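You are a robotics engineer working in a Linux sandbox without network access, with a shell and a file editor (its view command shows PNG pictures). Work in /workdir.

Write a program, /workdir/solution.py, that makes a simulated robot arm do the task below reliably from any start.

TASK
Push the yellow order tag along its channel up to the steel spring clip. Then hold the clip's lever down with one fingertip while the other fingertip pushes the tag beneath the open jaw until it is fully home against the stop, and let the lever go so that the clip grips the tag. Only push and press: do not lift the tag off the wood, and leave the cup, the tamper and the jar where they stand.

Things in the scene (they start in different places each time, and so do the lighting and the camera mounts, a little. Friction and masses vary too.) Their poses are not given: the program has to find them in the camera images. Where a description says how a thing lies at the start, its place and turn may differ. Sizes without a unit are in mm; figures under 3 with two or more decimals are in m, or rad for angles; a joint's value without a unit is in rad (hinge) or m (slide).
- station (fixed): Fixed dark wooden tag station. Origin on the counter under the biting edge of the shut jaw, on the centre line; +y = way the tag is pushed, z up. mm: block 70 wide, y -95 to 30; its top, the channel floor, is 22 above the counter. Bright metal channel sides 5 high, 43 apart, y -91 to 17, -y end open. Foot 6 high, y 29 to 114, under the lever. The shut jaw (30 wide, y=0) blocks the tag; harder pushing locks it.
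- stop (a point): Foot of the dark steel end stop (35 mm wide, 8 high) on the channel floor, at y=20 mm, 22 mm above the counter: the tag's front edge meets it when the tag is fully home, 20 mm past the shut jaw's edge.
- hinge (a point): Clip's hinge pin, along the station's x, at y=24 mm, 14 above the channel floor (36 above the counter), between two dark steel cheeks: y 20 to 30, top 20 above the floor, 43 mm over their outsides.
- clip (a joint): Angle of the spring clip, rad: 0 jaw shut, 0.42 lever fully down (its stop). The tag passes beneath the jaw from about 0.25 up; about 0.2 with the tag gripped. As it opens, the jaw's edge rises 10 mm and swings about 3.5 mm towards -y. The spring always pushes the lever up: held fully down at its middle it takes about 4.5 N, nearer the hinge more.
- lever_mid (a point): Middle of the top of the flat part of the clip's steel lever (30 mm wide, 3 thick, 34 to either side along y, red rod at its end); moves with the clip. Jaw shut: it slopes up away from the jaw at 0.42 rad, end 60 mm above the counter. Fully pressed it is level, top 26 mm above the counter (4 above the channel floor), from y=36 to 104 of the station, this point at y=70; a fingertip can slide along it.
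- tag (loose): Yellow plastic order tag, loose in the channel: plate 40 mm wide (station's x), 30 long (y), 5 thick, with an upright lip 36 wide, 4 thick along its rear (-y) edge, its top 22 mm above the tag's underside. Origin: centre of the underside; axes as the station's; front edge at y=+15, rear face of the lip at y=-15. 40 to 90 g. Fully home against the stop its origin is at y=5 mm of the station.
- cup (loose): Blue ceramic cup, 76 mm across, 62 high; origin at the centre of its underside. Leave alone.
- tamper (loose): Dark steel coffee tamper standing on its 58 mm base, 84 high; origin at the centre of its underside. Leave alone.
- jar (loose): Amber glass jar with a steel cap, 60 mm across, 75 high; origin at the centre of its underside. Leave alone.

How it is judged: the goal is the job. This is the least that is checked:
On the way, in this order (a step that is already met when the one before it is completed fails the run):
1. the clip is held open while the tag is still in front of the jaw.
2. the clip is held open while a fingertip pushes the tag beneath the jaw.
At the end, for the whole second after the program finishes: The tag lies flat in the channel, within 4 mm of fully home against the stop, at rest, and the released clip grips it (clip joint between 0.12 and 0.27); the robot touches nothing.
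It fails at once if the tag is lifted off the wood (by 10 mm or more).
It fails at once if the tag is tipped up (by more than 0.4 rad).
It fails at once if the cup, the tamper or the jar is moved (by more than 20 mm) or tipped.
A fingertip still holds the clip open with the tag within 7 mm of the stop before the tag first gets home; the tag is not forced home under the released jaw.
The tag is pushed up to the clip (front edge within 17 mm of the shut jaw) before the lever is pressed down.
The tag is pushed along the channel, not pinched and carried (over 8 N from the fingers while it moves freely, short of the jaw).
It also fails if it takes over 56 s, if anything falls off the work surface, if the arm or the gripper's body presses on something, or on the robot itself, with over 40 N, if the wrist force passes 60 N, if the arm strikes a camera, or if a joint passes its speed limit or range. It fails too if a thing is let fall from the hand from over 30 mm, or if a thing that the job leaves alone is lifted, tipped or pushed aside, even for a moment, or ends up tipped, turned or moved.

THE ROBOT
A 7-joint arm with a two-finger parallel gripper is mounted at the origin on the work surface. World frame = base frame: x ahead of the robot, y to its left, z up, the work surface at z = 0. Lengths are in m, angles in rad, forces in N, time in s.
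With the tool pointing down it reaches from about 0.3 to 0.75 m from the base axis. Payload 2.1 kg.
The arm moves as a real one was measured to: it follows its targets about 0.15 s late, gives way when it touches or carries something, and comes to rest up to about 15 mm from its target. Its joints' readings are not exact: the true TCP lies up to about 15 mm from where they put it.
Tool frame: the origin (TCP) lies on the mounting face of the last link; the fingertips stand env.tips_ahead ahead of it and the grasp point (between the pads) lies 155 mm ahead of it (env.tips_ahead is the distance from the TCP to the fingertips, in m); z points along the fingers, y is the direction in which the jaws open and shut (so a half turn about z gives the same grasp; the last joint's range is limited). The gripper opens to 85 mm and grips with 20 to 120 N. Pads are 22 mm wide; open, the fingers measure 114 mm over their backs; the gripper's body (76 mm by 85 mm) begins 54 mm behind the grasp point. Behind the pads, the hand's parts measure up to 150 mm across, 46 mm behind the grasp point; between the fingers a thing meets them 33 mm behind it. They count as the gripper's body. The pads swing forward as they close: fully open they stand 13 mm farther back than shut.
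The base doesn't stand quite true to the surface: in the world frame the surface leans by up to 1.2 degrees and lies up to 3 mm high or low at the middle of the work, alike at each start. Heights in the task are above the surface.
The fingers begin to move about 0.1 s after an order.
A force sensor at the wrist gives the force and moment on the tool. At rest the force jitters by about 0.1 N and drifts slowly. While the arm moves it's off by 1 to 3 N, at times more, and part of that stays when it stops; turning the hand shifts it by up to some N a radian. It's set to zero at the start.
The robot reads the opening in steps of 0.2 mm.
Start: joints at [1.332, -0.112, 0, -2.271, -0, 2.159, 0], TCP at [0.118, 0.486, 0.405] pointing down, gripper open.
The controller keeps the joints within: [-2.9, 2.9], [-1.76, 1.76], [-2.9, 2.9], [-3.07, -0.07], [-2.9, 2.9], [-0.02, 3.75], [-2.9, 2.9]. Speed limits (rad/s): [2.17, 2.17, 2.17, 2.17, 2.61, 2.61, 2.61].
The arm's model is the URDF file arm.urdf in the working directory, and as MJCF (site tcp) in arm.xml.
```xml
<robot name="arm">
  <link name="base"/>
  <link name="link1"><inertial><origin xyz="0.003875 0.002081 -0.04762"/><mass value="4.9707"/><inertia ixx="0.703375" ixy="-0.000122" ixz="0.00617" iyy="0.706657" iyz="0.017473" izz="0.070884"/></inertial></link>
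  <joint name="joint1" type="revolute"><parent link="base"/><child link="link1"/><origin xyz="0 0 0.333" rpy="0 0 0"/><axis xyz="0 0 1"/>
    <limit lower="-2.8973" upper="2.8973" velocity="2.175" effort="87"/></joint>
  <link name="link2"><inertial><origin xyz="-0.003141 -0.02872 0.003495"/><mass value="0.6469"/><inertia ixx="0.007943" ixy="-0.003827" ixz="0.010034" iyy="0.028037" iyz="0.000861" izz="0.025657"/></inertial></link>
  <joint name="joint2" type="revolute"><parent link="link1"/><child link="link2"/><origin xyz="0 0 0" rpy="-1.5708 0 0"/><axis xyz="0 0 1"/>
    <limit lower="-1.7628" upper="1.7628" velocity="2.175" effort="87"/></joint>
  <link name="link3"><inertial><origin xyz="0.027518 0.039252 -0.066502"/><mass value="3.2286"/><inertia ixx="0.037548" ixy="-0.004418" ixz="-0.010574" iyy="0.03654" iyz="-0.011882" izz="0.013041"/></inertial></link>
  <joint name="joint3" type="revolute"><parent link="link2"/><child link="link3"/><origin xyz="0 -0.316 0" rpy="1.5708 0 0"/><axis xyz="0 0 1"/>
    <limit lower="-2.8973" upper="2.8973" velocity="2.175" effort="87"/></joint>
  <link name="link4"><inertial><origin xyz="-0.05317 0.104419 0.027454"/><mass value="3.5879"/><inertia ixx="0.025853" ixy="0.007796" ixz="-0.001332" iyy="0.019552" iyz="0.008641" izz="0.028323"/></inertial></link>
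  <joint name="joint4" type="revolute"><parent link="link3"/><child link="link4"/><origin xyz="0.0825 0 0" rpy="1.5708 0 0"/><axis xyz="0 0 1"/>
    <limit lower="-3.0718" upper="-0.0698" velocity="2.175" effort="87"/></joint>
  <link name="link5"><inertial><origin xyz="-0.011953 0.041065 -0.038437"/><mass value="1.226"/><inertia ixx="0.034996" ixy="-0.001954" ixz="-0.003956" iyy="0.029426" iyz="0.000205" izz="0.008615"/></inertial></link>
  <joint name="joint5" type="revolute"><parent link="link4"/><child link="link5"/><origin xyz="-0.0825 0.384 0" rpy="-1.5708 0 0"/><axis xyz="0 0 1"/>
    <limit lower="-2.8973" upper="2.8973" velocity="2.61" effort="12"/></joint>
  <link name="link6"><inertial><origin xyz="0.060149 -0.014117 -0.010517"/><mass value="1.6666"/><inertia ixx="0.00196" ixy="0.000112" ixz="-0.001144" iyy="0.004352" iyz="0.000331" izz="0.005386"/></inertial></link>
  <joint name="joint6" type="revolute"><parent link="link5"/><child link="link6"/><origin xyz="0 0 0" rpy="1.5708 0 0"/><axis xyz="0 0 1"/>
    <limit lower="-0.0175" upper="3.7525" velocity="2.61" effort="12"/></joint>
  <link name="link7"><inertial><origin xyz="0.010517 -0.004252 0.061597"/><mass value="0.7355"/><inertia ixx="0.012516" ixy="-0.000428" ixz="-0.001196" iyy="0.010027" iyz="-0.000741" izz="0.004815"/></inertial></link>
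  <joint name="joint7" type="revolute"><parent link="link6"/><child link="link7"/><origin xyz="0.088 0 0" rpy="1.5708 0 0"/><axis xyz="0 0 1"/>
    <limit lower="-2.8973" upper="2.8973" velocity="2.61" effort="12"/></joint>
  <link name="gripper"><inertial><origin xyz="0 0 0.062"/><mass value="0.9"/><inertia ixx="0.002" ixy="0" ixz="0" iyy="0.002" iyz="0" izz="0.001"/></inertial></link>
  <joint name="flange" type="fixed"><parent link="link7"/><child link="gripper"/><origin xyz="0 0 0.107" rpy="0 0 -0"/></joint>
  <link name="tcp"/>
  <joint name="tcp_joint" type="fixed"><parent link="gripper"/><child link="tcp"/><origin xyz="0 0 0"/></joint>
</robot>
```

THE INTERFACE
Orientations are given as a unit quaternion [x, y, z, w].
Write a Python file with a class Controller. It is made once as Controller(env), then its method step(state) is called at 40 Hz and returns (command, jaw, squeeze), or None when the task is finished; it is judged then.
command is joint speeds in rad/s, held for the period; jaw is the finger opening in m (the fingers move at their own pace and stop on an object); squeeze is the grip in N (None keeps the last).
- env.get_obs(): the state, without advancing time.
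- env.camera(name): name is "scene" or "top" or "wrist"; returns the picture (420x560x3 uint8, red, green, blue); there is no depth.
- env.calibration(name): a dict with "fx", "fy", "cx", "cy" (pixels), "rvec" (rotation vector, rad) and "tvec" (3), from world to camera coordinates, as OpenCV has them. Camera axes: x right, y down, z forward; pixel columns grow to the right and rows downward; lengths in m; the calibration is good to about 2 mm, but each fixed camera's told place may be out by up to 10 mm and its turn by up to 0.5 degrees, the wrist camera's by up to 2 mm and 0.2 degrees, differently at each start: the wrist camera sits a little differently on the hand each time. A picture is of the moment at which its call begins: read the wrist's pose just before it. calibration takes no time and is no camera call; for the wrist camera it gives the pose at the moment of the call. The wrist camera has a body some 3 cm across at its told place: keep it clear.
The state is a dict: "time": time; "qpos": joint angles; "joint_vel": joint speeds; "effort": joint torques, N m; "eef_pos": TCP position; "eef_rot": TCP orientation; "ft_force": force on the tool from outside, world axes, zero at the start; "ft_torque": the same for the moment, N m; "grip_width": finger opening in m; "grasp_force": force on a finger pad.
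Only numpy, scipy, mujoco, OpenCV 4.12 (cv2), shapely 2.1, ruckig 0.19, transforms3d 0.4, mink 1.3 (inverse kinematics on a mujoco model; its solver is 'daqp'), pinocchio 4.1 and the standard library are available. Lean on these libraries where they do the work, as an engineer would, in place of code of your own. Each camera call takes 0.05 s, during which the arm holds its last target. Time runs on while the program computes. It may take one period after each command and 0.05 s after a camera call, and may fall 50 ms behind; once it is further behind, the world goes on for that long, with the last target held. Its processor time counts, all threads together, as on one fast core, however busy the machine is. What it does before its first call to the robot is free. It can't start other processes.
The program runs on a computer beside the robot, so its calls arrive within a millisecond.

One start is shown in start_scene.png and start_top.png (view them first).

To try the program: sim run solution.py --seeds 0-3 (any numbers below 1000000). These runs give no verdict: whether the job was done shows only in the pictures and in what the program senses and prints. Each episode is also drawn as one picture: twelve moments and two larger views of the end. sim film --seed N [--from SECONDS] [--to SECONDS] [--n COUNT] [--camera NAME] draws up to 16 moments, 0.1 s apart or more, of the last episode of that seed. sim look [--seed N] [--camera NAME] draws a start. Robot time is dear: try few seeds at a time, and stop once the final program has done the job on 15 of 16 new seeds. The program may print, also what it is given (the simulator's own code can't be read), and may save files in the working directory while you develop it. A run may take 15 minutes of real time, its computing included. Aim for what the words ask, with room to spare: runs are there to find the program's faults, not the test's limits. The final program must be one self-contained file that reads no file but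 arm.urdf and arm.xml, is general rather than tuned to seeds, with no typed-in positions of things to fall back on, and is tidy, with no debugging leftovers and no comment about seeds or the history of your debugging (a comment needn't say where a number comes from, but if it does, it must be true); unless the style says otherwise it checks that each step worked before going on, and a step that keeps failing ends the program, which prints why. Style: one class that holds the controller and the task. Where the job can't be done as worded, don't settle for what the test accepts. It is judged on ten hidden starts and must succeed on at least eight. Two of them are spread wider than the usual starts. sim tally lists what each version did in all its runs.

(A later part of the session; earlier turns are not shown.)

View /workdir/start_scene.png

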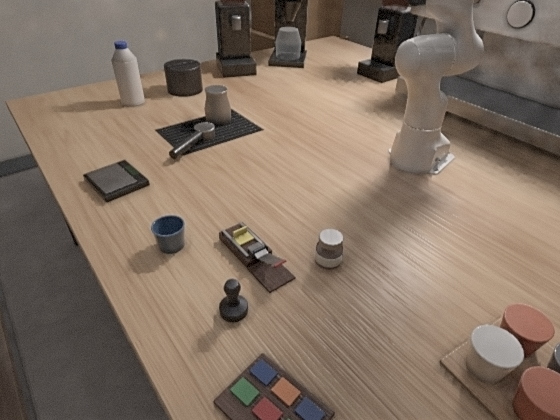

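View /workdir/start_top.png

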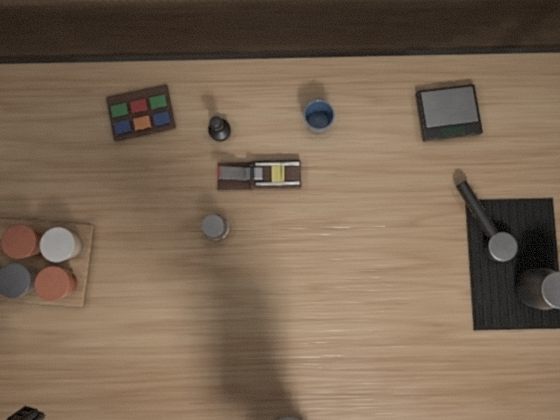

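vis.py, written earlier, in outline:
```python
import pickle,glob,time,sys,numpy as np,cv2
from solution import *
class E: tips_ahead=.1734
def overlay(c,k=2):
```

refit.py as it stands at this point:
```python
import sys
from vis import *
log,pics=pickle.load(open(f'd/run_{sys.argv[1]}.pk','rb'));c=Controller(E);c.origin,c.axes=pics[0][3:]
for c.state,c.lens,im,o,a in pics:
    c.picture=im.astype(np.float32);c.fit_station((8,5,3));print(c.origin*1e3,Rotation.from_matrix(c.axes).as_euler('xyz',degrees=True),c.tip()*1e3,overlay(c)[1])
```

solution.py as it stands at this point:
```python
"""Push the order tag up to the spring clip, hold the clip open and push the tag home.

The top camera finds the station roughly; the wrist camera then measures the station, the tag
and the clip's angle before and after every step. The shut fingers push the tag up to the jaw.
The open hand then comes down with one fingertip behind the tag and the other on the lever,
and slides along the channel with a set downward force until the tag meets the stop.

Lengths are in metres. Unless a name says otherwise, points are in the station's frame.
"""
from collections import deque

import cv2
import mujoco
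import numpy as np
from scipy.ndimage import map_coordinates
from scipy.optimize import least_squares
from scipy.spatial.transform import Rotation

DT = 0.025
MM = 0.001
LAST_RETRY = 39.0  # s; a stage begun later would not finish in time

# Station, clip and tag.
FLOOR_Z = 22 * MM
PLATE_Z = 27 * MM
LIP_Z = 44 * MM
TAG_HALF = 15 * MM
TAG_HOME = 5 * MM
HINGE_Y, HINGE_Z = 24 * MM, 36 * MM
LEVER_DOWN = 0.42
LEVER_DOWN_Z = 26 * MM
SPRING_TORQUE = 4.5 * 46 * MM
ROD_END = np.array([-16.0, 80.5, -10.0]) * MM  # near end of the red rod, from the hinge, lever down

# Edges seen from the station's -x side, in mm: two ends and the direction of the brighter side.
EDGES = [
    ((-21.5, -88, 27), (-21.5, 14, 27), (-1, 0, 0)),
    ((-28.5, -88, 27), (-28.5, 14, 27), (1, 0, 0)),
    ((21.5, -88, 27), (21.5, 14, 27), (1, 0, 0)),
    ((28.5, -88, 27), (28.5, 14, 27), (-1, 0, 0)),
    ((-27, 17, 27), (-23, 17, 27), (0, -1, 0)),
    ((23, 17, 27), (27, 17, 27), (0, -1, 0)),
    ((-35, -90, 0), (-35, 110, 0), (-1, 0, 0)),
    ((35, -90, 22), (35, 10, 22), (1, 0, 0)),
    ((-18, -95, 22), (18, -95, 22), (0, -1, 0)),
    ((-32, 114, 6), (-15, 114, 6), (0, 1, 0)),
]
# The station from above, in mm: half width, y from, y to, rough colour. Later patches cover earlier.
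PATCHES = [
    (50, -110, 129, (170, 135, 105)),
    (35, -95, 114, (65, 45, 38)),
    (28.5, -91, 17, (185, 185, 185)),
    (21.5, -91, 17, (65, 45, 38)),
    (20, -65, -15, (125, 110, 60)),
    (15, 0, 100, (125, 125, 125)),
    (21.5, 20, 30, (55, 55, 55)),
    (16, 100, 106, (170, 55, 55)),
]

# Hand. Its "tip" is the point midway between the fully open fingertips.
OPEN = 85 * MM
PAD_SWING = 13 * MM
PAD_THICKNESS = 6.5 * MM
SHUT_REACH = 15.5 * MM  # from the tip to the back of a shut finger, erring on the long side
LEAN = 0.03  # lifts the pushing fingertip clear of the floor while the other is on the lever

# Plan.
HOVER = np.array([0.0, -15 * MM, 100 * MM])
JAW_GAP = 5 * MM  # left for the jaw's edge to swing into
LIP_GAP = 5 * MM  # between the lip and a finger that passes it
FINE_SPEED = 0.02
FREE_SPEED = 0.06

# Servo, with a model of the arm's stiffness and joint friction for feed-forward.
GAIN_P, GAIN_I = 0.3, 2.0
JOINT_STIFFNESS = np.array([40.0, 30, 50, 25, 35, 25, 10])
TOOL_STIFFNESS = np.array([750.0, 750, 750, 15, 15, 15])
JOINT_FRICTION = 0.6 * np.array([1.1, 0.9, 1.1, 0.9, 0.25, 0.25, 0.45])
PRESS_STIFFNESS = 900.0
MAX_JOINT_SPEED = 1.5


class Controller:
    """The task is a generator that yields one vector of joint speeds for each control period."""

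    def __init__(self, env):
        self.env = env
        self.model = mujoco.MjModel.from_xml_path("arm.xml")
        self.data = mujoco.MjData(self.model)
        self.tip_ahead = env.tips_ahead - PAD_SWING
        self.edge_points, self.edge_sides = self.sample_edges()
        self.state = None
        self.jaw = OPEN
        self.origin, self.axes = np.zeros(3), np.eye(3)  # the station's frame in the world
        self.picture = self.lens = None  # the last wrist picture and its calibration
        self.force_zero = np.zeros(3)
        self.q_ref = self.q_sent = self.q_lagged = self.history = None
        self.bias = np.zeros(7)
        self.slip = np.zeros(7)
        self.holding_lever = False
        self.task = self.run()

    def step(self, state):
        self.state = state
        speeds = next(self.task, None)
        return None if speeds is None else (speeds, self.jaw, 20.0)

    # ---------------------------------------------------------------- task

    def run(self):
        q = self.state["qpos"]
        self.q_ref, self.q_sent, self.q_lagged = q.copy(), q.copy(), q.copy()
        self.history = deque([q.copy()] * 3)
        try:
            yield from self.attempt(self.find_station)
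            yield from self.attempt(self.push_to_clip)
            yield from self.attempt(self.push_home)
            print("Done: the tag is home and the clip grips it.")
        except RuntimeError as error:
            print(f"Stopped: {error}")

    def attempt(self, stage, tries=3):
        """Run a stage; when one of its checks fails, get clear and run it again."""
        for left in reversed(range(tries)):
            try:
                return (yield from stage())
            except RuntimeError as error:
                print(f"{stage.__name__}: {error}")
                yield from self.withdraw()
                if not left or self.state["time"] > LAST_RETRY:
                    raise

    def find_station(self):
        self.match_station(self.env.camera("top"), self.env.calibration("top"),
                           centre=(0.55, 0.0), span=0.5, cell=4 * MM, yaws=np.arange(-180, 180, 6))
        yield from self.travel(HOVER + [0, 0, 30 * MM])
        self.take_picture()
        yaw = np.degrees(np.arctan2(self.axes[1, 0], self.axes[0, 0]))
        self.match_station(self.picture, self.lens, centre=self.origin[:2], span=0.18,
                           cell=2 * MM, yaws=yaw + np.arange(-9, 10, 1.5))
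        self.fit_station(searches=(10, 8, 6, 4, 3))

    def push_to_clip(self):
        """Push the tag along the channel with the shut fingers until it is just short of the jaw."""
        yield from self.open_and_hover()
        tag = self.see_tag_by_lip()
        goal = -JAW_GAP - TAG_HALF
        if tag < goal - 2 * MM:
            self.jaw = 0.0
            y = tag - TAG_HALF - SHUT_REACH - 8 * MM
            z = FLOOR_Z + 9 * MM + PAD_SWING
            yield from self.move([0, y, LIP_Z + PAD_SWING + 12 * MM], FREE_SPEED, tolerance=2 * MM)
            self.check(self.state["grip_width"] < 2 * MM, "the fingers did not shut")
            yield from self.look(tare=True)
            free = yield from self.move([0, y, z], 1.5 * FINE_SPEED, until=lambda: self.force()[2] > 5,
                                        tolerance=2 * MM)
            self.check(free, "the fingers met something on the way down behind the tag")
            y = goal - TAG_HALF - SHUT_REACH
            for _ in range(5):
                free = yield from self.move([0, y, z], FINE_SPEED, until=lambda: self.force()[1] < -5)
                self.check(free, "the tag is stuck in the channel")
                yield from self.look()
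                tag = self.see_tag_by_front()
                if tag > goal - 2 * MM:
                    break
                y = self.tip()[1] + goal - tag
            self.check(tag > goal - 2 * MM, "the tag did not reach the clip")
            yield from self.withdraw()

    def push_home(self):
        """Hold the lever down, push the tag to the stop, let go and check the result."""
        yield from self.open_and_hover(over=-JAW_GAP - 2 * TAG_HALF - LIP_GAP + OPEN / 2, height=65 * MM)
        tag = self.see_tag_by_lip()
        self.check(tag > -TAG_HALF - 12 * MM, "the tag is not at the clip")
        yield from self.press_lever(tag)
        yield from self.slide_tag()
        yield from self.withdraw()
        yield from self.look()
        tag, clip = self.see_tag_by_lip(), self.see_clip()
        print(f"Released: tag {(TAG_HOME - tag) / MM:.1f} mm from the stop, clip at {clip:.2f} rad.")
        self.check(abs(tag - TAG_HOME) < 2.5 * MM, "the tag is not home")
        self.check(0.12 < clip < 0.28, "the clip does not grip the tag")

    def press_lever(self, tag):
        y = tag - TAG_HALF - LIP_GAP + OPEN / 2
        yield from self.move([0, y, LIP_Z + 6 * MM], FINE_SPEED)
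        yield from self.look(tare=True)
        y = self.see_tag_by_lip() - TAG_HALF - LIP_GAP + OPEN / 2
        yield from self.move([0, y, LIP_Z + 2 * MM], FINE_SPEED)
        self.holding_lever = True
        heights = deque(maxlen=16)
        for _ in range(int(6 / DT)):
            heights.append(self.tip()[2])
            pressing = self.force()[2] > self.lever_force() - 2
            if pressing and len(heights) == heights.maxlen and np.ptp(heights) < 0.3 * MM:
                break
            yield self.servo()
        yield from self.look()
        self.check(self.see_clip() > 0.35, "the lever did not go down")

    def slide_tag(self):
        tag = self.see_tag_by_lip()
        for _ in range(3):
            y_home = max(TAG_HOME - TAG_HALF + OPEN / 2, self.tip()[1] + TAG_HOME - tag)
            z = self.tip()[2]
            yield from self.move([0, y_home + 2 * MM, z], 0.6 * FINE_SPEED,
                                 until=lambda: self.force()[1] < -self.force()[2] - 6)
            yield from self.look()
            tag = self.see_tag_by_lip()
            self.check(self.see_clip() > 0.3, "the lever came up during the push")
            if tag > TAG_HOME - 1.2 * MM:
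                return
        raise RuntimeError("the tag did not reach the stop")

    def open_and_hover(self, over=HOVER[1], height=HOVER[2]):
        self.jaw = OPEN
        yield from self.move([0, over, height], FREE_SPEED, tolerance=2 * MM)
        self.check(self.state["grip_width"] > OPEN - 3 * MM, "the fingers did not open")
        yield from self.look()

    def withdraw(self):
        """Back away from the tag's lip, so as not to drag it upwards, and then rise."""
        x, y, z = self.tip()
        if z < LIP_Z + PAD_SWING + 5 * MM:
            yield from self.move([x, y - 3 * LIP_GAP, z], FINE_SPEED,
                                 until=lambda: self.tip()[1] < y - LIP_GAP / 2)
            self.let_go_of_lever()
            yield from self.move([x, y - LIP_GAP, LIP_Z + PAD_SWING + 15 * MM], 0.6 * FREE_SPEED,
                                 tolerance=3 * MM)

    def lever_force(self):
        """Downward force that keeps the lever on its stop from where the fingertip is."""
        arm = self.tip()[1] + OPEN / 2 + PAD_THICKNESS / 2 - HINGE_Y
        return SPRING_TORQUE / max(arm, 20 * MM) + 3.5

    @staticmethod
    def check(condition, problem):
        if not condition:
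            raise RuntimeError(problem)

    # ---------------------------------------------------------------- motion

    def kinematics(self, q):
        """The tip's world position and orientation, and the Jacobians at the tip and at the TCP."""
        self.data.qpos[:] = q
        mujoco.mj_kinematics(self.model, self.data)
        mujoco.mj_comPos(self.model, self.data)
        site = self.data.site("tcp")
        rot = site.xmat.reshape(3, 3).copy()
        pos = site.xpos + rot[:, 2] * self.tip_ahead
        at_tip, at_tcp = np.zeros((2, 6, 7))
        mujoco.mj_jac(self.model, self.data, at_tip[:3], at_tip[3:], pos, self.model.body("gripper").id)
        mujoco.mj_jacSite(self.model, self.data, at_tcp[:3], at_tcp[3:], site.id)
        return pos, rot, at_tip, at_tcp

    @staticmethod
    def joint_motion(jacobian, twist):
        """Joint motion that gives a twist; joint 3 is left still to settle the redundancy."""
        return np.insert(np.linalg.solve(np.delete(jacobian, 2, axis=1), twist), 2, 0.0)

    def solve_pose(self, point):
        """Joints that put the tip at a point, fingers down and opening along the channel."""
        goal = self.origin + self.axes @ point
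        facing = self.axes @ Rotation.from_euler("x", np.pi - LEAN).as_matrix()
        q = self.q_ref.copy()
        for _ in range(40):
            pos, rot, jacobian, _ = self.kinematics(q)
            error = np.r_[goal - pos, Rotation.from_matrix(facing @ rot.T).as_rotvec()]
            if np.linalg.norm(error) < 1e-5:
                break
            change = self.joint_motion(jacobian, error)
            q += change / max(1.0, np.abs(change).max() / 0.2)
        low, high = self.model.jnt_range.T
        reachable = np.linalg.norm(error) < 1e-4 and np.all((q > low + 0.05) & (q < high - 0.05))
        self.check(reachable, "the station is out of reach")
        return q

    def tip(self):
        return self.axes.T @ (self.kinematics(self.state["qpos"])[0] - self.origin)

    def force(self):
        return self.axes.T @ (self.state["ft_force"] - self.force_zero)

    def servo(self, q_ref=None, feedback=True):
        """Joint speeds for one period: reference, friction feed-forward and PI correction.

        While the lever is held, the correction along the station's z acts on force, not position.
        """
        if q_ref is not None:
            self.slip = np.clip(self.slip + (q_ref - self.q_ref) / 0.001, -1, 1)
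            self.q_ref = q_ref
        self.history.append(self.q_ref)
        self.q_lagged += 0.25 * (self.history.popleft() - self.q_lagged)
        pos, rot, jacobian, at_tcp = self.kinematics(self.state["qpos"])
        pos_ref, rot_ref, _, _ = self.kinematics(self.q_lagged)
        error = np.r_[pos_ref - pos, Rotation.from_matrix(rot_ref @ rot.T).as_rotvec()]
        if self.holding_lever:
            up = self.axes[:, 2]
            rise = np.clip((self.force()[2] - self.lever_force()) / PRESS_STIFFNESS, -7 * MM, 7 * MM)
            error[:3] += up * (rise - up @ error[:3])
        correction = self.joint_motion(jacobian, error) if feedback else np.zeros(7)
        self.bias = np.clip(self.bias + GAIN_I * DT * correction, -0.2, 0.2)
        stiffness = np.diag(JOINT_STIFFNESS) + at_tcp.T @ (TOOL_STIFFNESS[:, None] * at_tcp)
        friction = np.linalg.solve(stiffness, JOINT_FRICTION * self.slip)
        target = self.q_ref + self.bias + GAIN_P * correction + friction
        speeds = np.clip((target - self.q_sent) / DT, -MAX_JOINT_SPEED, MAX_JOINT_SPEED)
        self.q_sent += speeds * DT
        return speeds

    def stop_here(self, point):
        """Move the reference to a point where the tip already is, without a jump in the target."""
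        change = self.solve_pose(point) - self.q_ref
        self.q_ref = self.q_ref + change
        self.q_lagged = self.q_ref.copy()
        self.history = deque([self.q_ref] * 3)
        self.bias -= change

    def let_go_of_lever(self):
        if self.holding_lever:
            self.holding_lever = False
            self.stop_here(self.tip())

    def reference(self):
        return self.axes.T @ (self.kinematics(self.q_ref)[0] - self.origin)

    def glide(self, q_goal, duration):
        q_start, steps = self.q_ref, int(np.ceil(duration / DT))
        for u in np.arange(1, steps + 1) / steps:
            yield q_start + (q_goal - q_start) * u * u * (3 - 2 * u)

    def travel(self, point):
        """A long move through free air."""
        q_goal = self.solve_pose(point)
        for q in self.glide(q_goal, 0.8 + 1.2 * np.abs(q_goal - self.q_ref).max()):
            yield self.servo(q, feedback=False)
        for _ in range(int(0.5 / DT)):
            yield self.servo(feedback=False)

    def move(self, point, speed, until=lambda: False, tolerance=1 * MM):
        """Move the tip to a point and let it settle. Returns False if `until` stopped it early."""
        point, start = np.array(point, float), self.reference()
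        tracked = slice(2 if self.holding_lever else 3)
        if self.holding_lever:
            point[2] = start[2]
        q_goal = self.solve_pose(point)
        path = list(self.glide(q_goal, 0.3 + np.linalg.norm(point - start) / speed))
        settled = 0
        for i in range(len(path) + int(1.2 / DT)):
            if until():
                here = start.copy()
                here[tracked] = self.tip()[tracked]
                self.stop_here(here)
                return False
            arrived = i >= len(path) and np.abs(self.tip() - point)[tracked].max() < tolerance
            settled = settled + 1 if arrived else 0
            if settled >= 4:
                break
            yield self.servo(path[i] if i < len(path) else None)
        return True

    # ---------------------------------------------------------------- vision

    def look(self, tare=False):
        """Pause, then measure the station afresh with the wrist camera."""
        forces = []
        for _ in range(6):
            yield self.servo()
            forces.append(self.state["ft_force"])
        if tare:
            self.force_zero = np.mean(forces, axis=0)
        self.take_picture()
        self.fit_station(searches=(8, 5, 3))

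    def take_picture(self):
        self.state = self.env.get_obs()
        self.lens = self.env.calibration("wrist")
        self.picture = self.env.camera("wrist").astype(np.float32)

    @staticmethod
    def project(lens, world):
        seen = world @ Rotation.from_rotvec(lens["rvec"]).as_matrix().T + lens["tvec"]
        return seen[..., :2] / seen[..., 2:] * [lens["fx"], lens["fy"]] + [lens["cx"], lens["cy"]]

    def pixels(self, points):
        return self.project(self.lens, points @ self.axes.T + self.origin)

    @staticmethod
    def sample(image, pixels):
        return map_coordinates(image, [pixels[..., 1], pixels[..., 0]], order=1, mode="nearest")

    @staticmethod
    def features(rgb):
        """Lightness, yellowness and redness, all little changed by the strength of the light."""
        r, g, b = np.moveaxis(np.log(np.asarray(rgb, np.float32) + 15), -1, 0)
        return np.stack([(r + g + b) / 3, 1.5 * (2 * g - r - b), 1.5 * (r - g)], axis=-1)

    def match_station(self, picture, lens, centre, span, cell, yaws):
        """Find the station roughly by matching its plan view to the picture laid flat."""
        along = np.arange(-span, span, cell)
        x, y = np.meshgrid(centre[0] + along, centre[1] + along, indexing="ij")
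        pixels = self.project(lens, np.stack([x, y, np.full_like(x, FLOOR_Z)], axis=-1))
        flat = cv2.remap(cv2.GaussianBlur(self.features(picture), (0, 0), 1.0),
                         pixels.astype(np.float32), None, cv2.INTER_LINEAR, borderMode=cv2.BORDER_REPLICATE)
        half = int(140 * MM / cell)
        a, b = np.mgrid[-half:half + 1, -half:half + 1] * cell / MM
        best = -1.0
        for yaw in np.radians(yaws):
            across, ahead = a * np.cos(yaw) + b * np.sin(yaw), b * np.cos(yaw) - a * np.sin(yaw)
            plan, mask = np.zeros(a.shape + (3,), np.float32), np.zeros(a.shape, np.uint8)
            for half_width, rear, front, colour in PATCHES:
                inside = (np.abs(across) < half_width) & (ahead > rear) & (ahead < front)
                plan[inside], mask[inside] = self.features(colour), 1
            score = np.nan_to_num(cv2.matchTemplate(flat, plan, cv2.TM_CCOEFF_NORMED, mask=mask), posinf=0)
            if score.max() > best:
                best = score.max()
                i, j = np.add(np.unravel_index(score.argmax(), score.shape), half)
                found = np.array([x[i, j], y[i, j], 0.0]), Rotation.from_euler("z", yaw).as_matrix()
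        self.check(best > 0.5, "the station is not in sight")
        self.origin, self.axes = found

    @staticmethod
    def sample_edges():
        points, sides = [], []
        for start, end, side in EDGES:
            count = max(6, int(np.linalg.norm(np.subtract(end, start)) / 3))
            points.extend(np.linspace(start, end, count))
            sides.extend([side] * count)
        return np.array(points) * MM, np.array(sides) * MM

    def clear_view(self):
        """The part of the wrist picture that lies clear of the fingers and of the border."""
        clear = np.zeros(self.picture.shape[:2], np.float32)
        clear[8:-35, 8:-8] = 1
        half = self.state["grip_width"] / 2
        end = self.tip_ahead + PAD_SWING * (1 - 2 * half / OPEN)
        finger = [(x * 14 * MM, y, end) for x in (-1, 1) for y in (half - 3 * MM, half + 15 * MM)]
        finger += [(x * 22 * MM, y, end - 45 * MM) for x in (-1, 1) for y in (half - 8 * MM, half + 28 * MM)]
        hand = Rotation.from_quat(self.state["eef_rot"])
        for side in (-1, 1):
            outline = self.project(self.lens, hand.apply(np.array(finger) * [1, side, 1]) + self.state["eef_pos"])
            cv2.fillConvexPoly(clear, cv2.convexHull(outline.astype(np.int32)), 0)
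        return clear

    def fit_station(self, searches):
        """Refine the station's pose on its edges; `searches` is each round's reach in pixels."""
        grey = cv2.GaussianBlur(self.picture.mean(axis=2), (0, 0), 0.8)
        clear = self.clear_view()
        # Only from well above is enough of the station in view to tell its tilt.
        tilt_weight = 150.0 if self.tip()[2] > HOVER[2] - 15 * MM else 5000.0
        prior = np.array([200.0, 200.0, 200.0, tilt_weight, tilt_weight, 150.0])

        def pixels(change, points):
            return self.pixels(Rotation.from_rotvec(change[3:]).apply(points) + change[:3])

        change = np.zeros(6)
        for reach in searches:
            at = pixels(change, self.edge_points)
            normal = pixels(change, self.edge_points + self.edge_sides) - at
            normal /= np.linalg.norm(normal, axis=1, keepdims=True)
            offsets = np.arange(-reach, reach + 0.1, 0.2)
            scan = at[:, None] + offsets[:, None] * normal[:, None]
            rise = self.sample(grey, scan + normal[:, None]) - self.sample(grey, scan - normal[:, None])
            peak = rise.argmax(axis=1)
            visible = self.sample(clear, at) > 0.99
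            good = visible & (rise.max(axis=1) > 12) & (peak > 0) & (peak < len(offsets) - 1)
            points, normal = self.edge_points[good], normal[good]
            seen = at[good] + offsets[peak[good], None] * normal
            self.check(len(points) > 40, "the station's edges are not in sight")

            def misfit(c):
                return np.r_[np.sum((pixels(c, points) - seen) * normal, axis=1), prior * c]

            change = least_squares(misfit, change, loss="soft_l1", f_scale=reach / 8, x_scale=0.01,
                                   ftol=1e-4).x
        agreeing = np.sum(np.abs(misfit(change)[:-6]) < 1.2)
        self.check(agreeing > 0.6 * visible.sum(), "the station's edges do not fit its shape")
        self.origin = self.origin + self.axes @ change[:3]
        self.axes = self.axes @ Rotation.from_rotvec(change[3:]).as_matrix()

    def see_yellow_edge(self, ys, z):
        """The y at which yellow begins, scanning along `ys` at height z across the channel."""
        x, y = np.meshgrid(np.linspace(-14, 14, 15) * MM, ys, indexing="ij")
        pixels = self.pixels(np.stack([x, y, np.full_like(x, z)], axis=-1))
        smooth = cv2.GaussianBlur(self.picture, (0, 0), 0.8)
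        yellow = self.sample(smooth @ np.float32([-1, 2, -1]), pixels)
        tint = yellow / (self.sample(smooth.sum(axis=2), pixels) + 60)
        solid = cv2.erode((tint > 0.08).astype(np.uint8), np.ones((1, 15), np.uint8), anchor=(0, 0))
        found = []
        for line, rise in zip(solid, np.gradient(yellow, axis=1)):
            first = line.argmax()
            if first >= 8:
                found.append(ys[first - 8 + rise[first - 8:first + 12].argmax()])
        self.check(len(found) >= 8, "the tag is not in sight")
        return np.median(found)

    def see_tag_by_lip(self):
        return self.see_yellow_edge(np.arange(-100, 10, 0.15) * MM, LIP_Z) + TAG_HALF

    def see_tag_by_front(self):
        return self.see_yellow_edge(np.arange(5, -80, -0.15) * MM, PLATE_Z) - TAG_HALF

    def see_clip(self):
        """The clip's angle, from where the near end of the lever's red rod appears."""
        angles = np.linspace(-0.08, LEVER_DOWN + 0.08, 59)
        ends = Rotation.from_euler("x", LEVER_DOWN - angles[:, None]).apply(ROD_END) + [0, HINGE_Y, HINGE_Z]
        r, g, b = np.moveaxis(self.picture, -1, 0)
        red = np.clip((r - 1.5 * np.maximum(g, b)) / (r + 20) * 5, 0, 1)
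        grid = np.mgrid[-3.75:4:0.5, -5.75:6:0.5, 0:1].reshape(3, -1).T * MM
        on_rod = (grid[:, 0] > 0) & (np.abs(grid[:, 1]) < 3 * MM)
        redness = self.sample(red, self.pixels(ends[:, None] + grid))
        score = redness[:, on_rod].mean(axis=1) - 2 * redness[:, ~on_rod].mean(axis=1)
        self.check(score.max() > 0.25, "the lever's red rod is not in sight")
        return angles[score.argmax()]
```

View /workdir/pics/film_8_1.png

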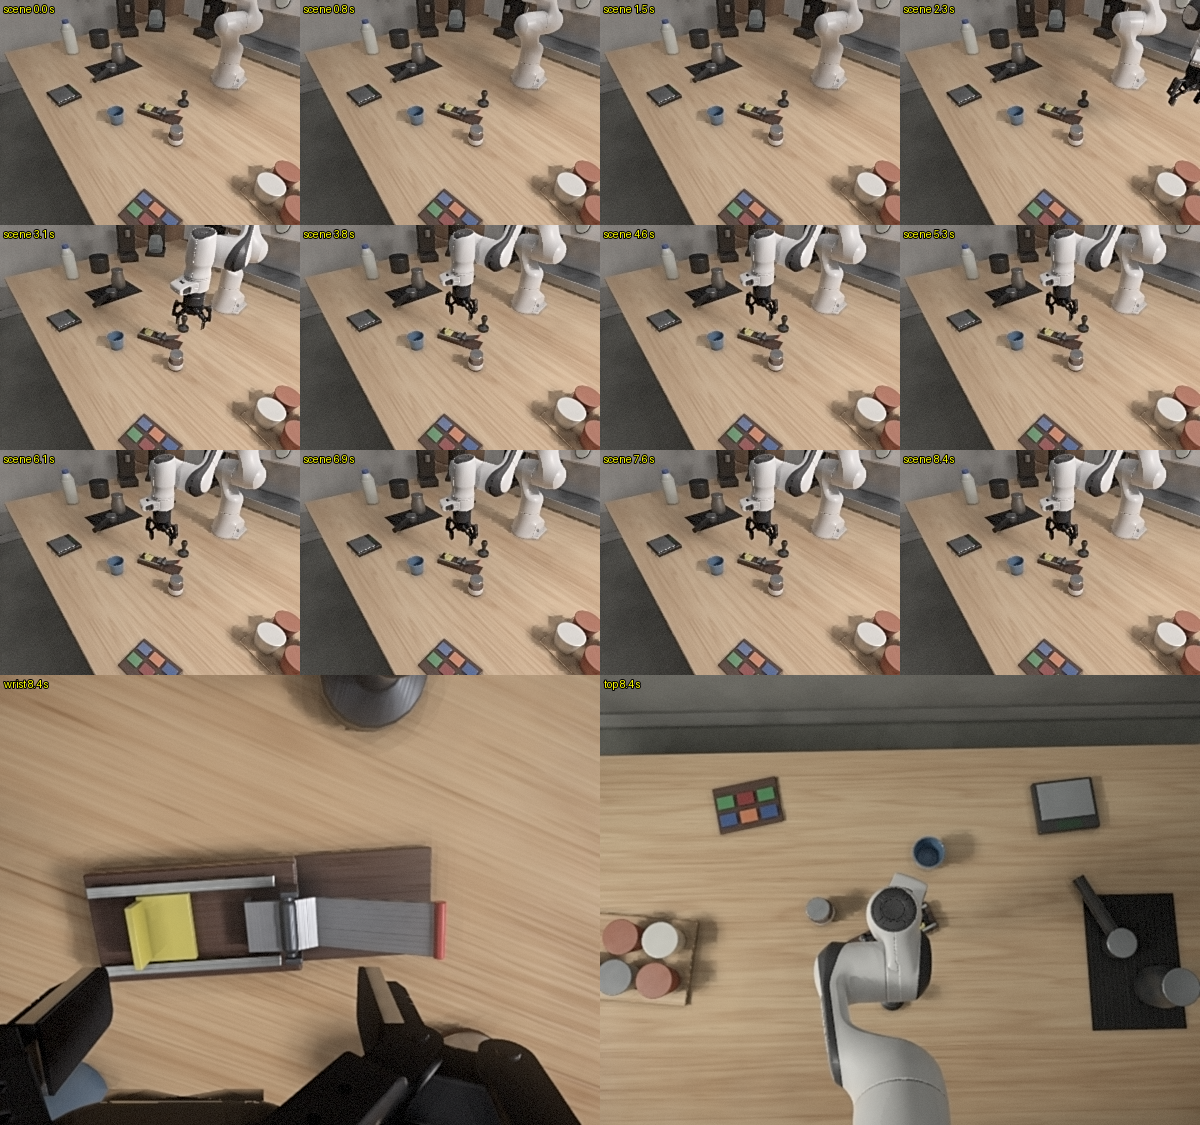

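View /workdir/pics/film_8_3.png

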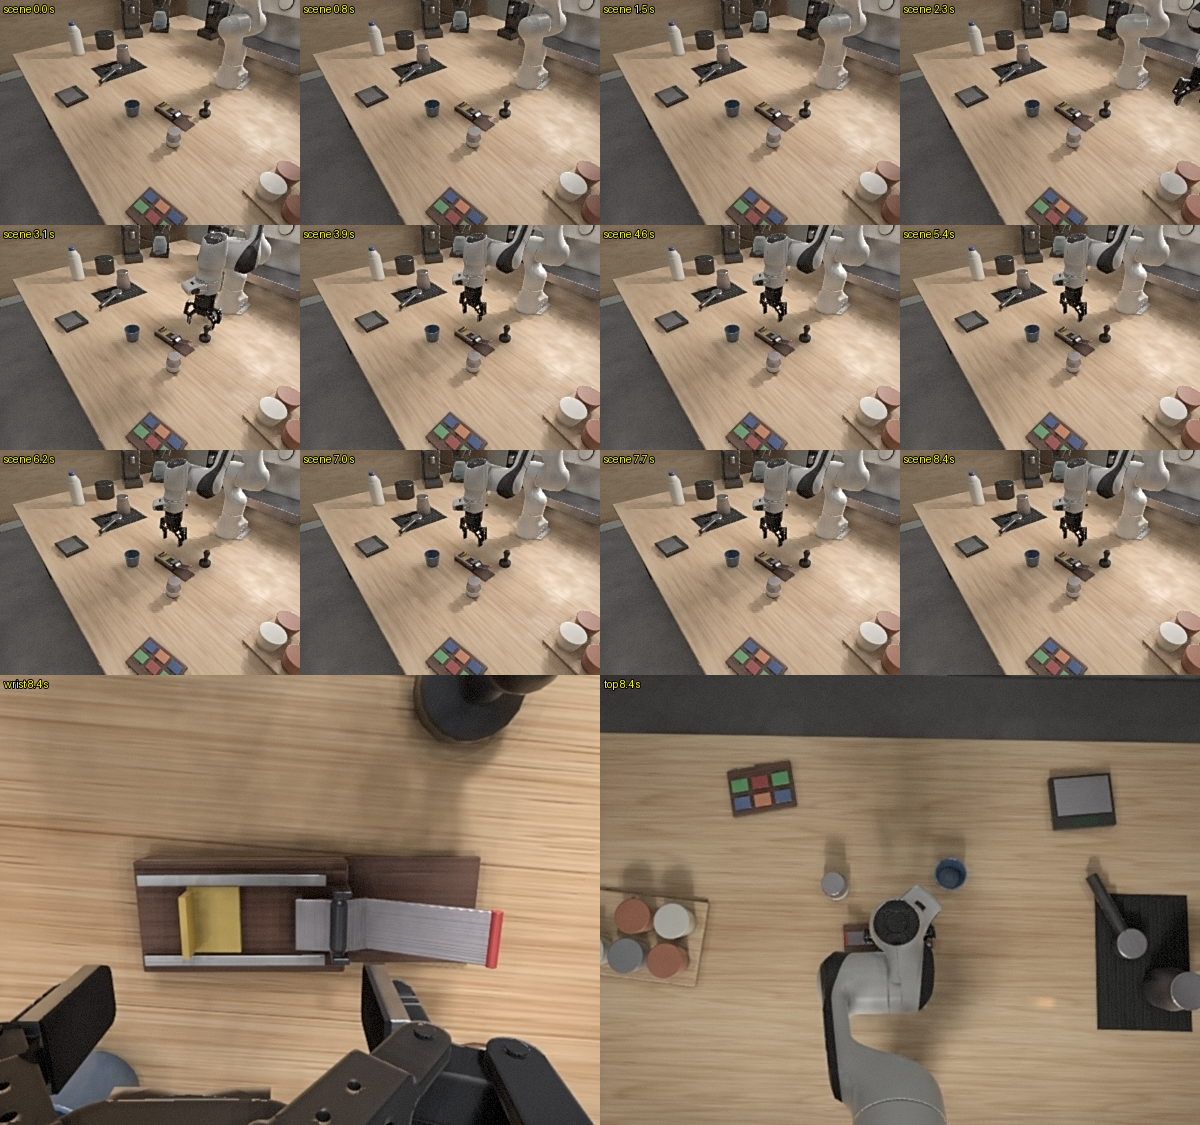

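```bash
cd /workdir; python - <<'E'
s=open('solution.py').read()
def rep(a,b):
    global s
    assert s.count(a)==1,a
    s=s.replace(a,b)
a=s.index("    def find_station(self):");b=s.index("    def push_to_clip")
s=s[:a]+'''    def find_station(self):
        """Find the station with the top camera and bring the hand over it."""
        yield self.servo(feedback=False)
        self.match_station(self.env.camera("top"), self.env.calibration("top"),
                           centre=(0.55, 0.0), span=0.5, cell=4 * MM, yaws=np.arange(-180, 180, 6))
        yield from self.travel(SURVEY)

    def survey_station(self):
        """Find the station again with the wrist camera, now relative to the hand."""
        yield from self.move(SURVEY, FREE_SPEED, tolerance=5 * MM)
        self.take_picture()
        fingerless = np.where(self.clear_view()[..., None], self.picture, np.median(self.picture, axis=(0, 1)))
        yaw = np.degrees(np.arctan2(self.axes[1, 0], self.axes[0, 0]))
        self.match_station(fingerless, self.lens, centre=self.origin[:2], span=0.19,
                           cell=2 * MM, yaws=yaw + np.arange(-9, 10, 1.5))
        self.fit_station(searches=(10, 8, 6, 4, 3))

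'''+s[b:]
rep("""            yield from self.attempt(self.find_station)
            yield from self.attempt(self.push_to_clip)
            yield from self.attempt(self.push_home)
""","""            for stage in (self.find_station, self.survey_station, self.push_to_clip, self.push_home):
                yield from self.attempt(stage)
""")
rep("HOVER = np.array([0.0, -15 * MM, 100 * MM])\n","SURVEY = np.array([20.0, -15, 140]) * MM  # shows the whole station clear of the fingers\nHOVER = np.array([0.0, -15, 100]) * MM\n")
rep("best > 0.5","best > 0.3")
rep("""        grey = cv2.GaussianBlur(self.picture.mean(axis=2), (0, 0), 0.8)
""","""        # Steel and counter stand out from the dark brown wood best in green and blue.
        grey = cv2.GaussianBlur(self.picture @ np.float32([0, 0.3, 0.7]), (0, 0), 0.8)
""")
rep("(28.5, -91, 17, (185, 185, 185))","(28.5, -91, 17, (150, 150, 150))")
rep("(15, 0, 100, (125, 125, 125))","(15, 0, 100, (115, 115, 115))")
rep("""cv2.GaussianBlur(self.features(picture), (0, 0), 1.0),
                         pixels.astype(np.float32), None, cv2.INTER_LINEAR, borderMode=cv2.BORDER_REPLICATE)
""","""self.features(picture), pixels.astype(np.float32), None, cv2.INTER_LINEAR,
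                         borderMode=cv2.BORDER_REPLICATE)
        flat = cv2.GaussianBlur(flat, (0, 0), 2.5 * MM / cell)
""")
rep("""            plan, mask = np.zeros(a.shape + (3,), np.float32), np.zeros(a.shape, np.uint8)
""","""            plan = np.tile(self.features(PATCHES[0][3]), a.shape + (1,))
            mask = np.zeros(a.shape, np.uint8)
""")
rep("""            score = np.nan_to_num(cv2.matchTemplate(flat, plan, cv2.TM_CCOEFF_NORMED, mask=mask), posinf=0)
""","""            plan = cv2.GaussianBlur(plan, (0, 0), 2.5 * MM / cell)
            score = cv2.matchTemplate(flat, plan, cv2.TM_CCOEFF_NORMED, mask=mask)
            score[~(np.abs(score) <= 1)] = 0  # undefined where the picture is blank
""")
open('solution.py','w').write(s)
E
cat > m_test.py <<'E'
from vis import *
src=open('solution.py').read().replace("            if score.max() > best:","            S.append((score.max(),yaw,*np.unravel_index(score.argmax(),score.shape)))\n            if score.max() > best:")
ns={'S':[]};exec(src,ns);c=ns['Controller'](E);S=ns['S']
def rep():
    A=np.array(S);S.clear();b=A[A[:,0].argmax()];o=A[(np.abs(np.sin((A[:,1]-b[1])/2))>.2)|(np.hypot(*(A[:,2:]-b[2:]).T)>12)]
    print('best %.2f rival %.2f'%(b[0],o[:,0].max() if len(o) else 0),c.origin*1e3,np.degrees(b[1]).round(1))
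d0=pickle.load(open(sorted(glob.glob('d/start*'))[1],'rb'));cal=d0['top'][1]
for f in sorted(glob.glob('pics/look_*.png'))+['start_top.png']:
    if f=='pics/look_7.png':continue
    c.match_station(cv2.imread(f)[...,::-1],cal,(.55,0),.5,.004,np.arange(-180,180,6));print(f,end=' ');rep()
k=d0['wrist'][1];s0=d0['st'];Rm=Rotation.from_rotvec(k['rvec'])*Rotation.from_quat(s0['eef_rot']);tm=Rotation.from_rotvec(k['rvec']).apply(s0['eef_pos'])+k['tvec'];out=[]
for f,p in(('947704774236','film_8_1'),('947970358346','film_8_3')):
    log,_=pickle.load(open(f'd/run_{f}.pk','rb'));c.state,c.origin,c.axes=log[-1][:3]
    R=Rm*Rotation.from_quat(c.state['eef_rot']).inv();c.lens=dict(k,rvec=R.as_rotvec(),tvec=tm-R.apply(c.state['eef_pos']))
    c.picture=cv2.resize(cv2.imread(f'pics/{p}.png')[675:,:600,::-1],(560,420),interpolation=cv2.INTER_AREA).astype(np.float32)
    fl=np.where(c.clear_view()[...,None],c.picture,np.median(c.picture,axis=(0,1)))
    c.match_station(fl,c.lens,c.origin[:2],.19,.002,np.degrees(np.arctan2(c.axes[1,0],c.axes[0,0]))+np.arange(-9,10,1.5));rep()
    c.fit_station((10,8,6,4,3));v,r=overlay(c);out.append(v);print(c.origin*1e3,Rotation.from_matrix(c.axes).as_euler('xyz',degrees=True),r)
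cv2.imwrite('m.png',np.hstack(out))
E
for s in 6 7 8 9 10 11 12 13; do sim look --seed $s --camera top >/dev/null; done
python m_test.py; python refit.py 873608918878
```

View /workdir/m.png

```text
pics/look_1.png best 0.72 rival 0.40 [606. -28.   0.] -30.0
pics/look_10.png best 0.67 rival 0.46 [490. -24.   0.] 12.0
pics/look_11.png best 0.71 rival 0.43 [702.  36.   0.] 18.0
pics/look_12.png best 0.67 rival 0.43 [570. -40.   0.] -24.0
pics/look_13.png best 0.64 rival 0.36 [482.  -8.   0.] -30.0
pics/look_14.png best 0.64 rival 0.38 [618. -32.   0.] -18.0
pics/look_15.png best 0.65 rival 0.40 [606. 108.   0.] -12.0
pics/look_2.png best 0.77 rival 0.41 [502. -12.   0.] 24.0
pics/look_3.png best 0.76 rival 0.38 [594. -92.   0.] -24.0
pics/look_4.png best 0.67 rival 0.37 [490.   0.   0.] 0.0
pics/look_5.png best 0.71 rival 0.37 [590. -32.   0.] -24.0
pics/look_6.png best 0.76 rival 0.42 [490.  88.   0.] -12.0
pics/look_8.png best 0.73 rival 0.40 [554.  20.   0.] -6.0
pics/look_9.png best 0.75 rival 0.45 [458. -64.   0.] -18.0
start_top.png best 0.69 rival 0.44 [658.  48.   0.] 0.0
best 0.63 rival 0.00 [512. -16.   0.] 28.5
[508.36  -9.87  -3.46] [-1.71  2.03 27.65] [-49.9  -48.1   -0.01]
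best 0.50 rival 0.00 [472.  20.   0.] 7.5
[472.1   23.74  -2.86] [-1.46  0.25  6.47] [-46.15 -75.7   -0.04]
[607.04 -36.06  -0.2 ] [ -1.1   -0.28 -26.06] [ -8.53 -11.22 129.49] [-33.7  -32.65  -0.  ]
[606.54 -35.49  -0.21] [ -1.18  -0.18 -26.07] [  1.47 -15.32  99.65] [-33.7  -32.8   -0.02]
[604.65 -33.74  -1.24] [ -1.18  -0.18 -25.9 ] [  1.18 -72.95  70.24] [-33.85 -32.95    nan]
[605.23 -33.36  -0.38] [ -1.18  -0.18 -25.82] [  0.19 -49.84  41.64] [-20.8 -19.9   nan]
[607.33 -34.72  -0.1 ] [ -1.18  -0.18 -26.  ] [-3.23  4.32 64.36] [-20.95 -19.45   0.03]
[606.91 -34.72  -0.07] [ -1.18  -0.18 -25.91] [ 0.57  1.95 50.03] [-20.8  -19.3   -0.03]
[606.67 -34.02  -0.12] [ -1.18  -0.18 -25.87] [-0.8  -0.01 29.38] [-20.95 -17.95   0.42]
[607.5  -34.16   0.35] [ -1.18  -0.18 -25.98] [ 1.33 32.83 29.83] [  4.4  -23.05   0.42]
[608.02 -35.79  -0.16] [ -1.18  -0.18 -25.98] [-2.08 29.84 72.44] [  4.4  -19.75   0.17]
```

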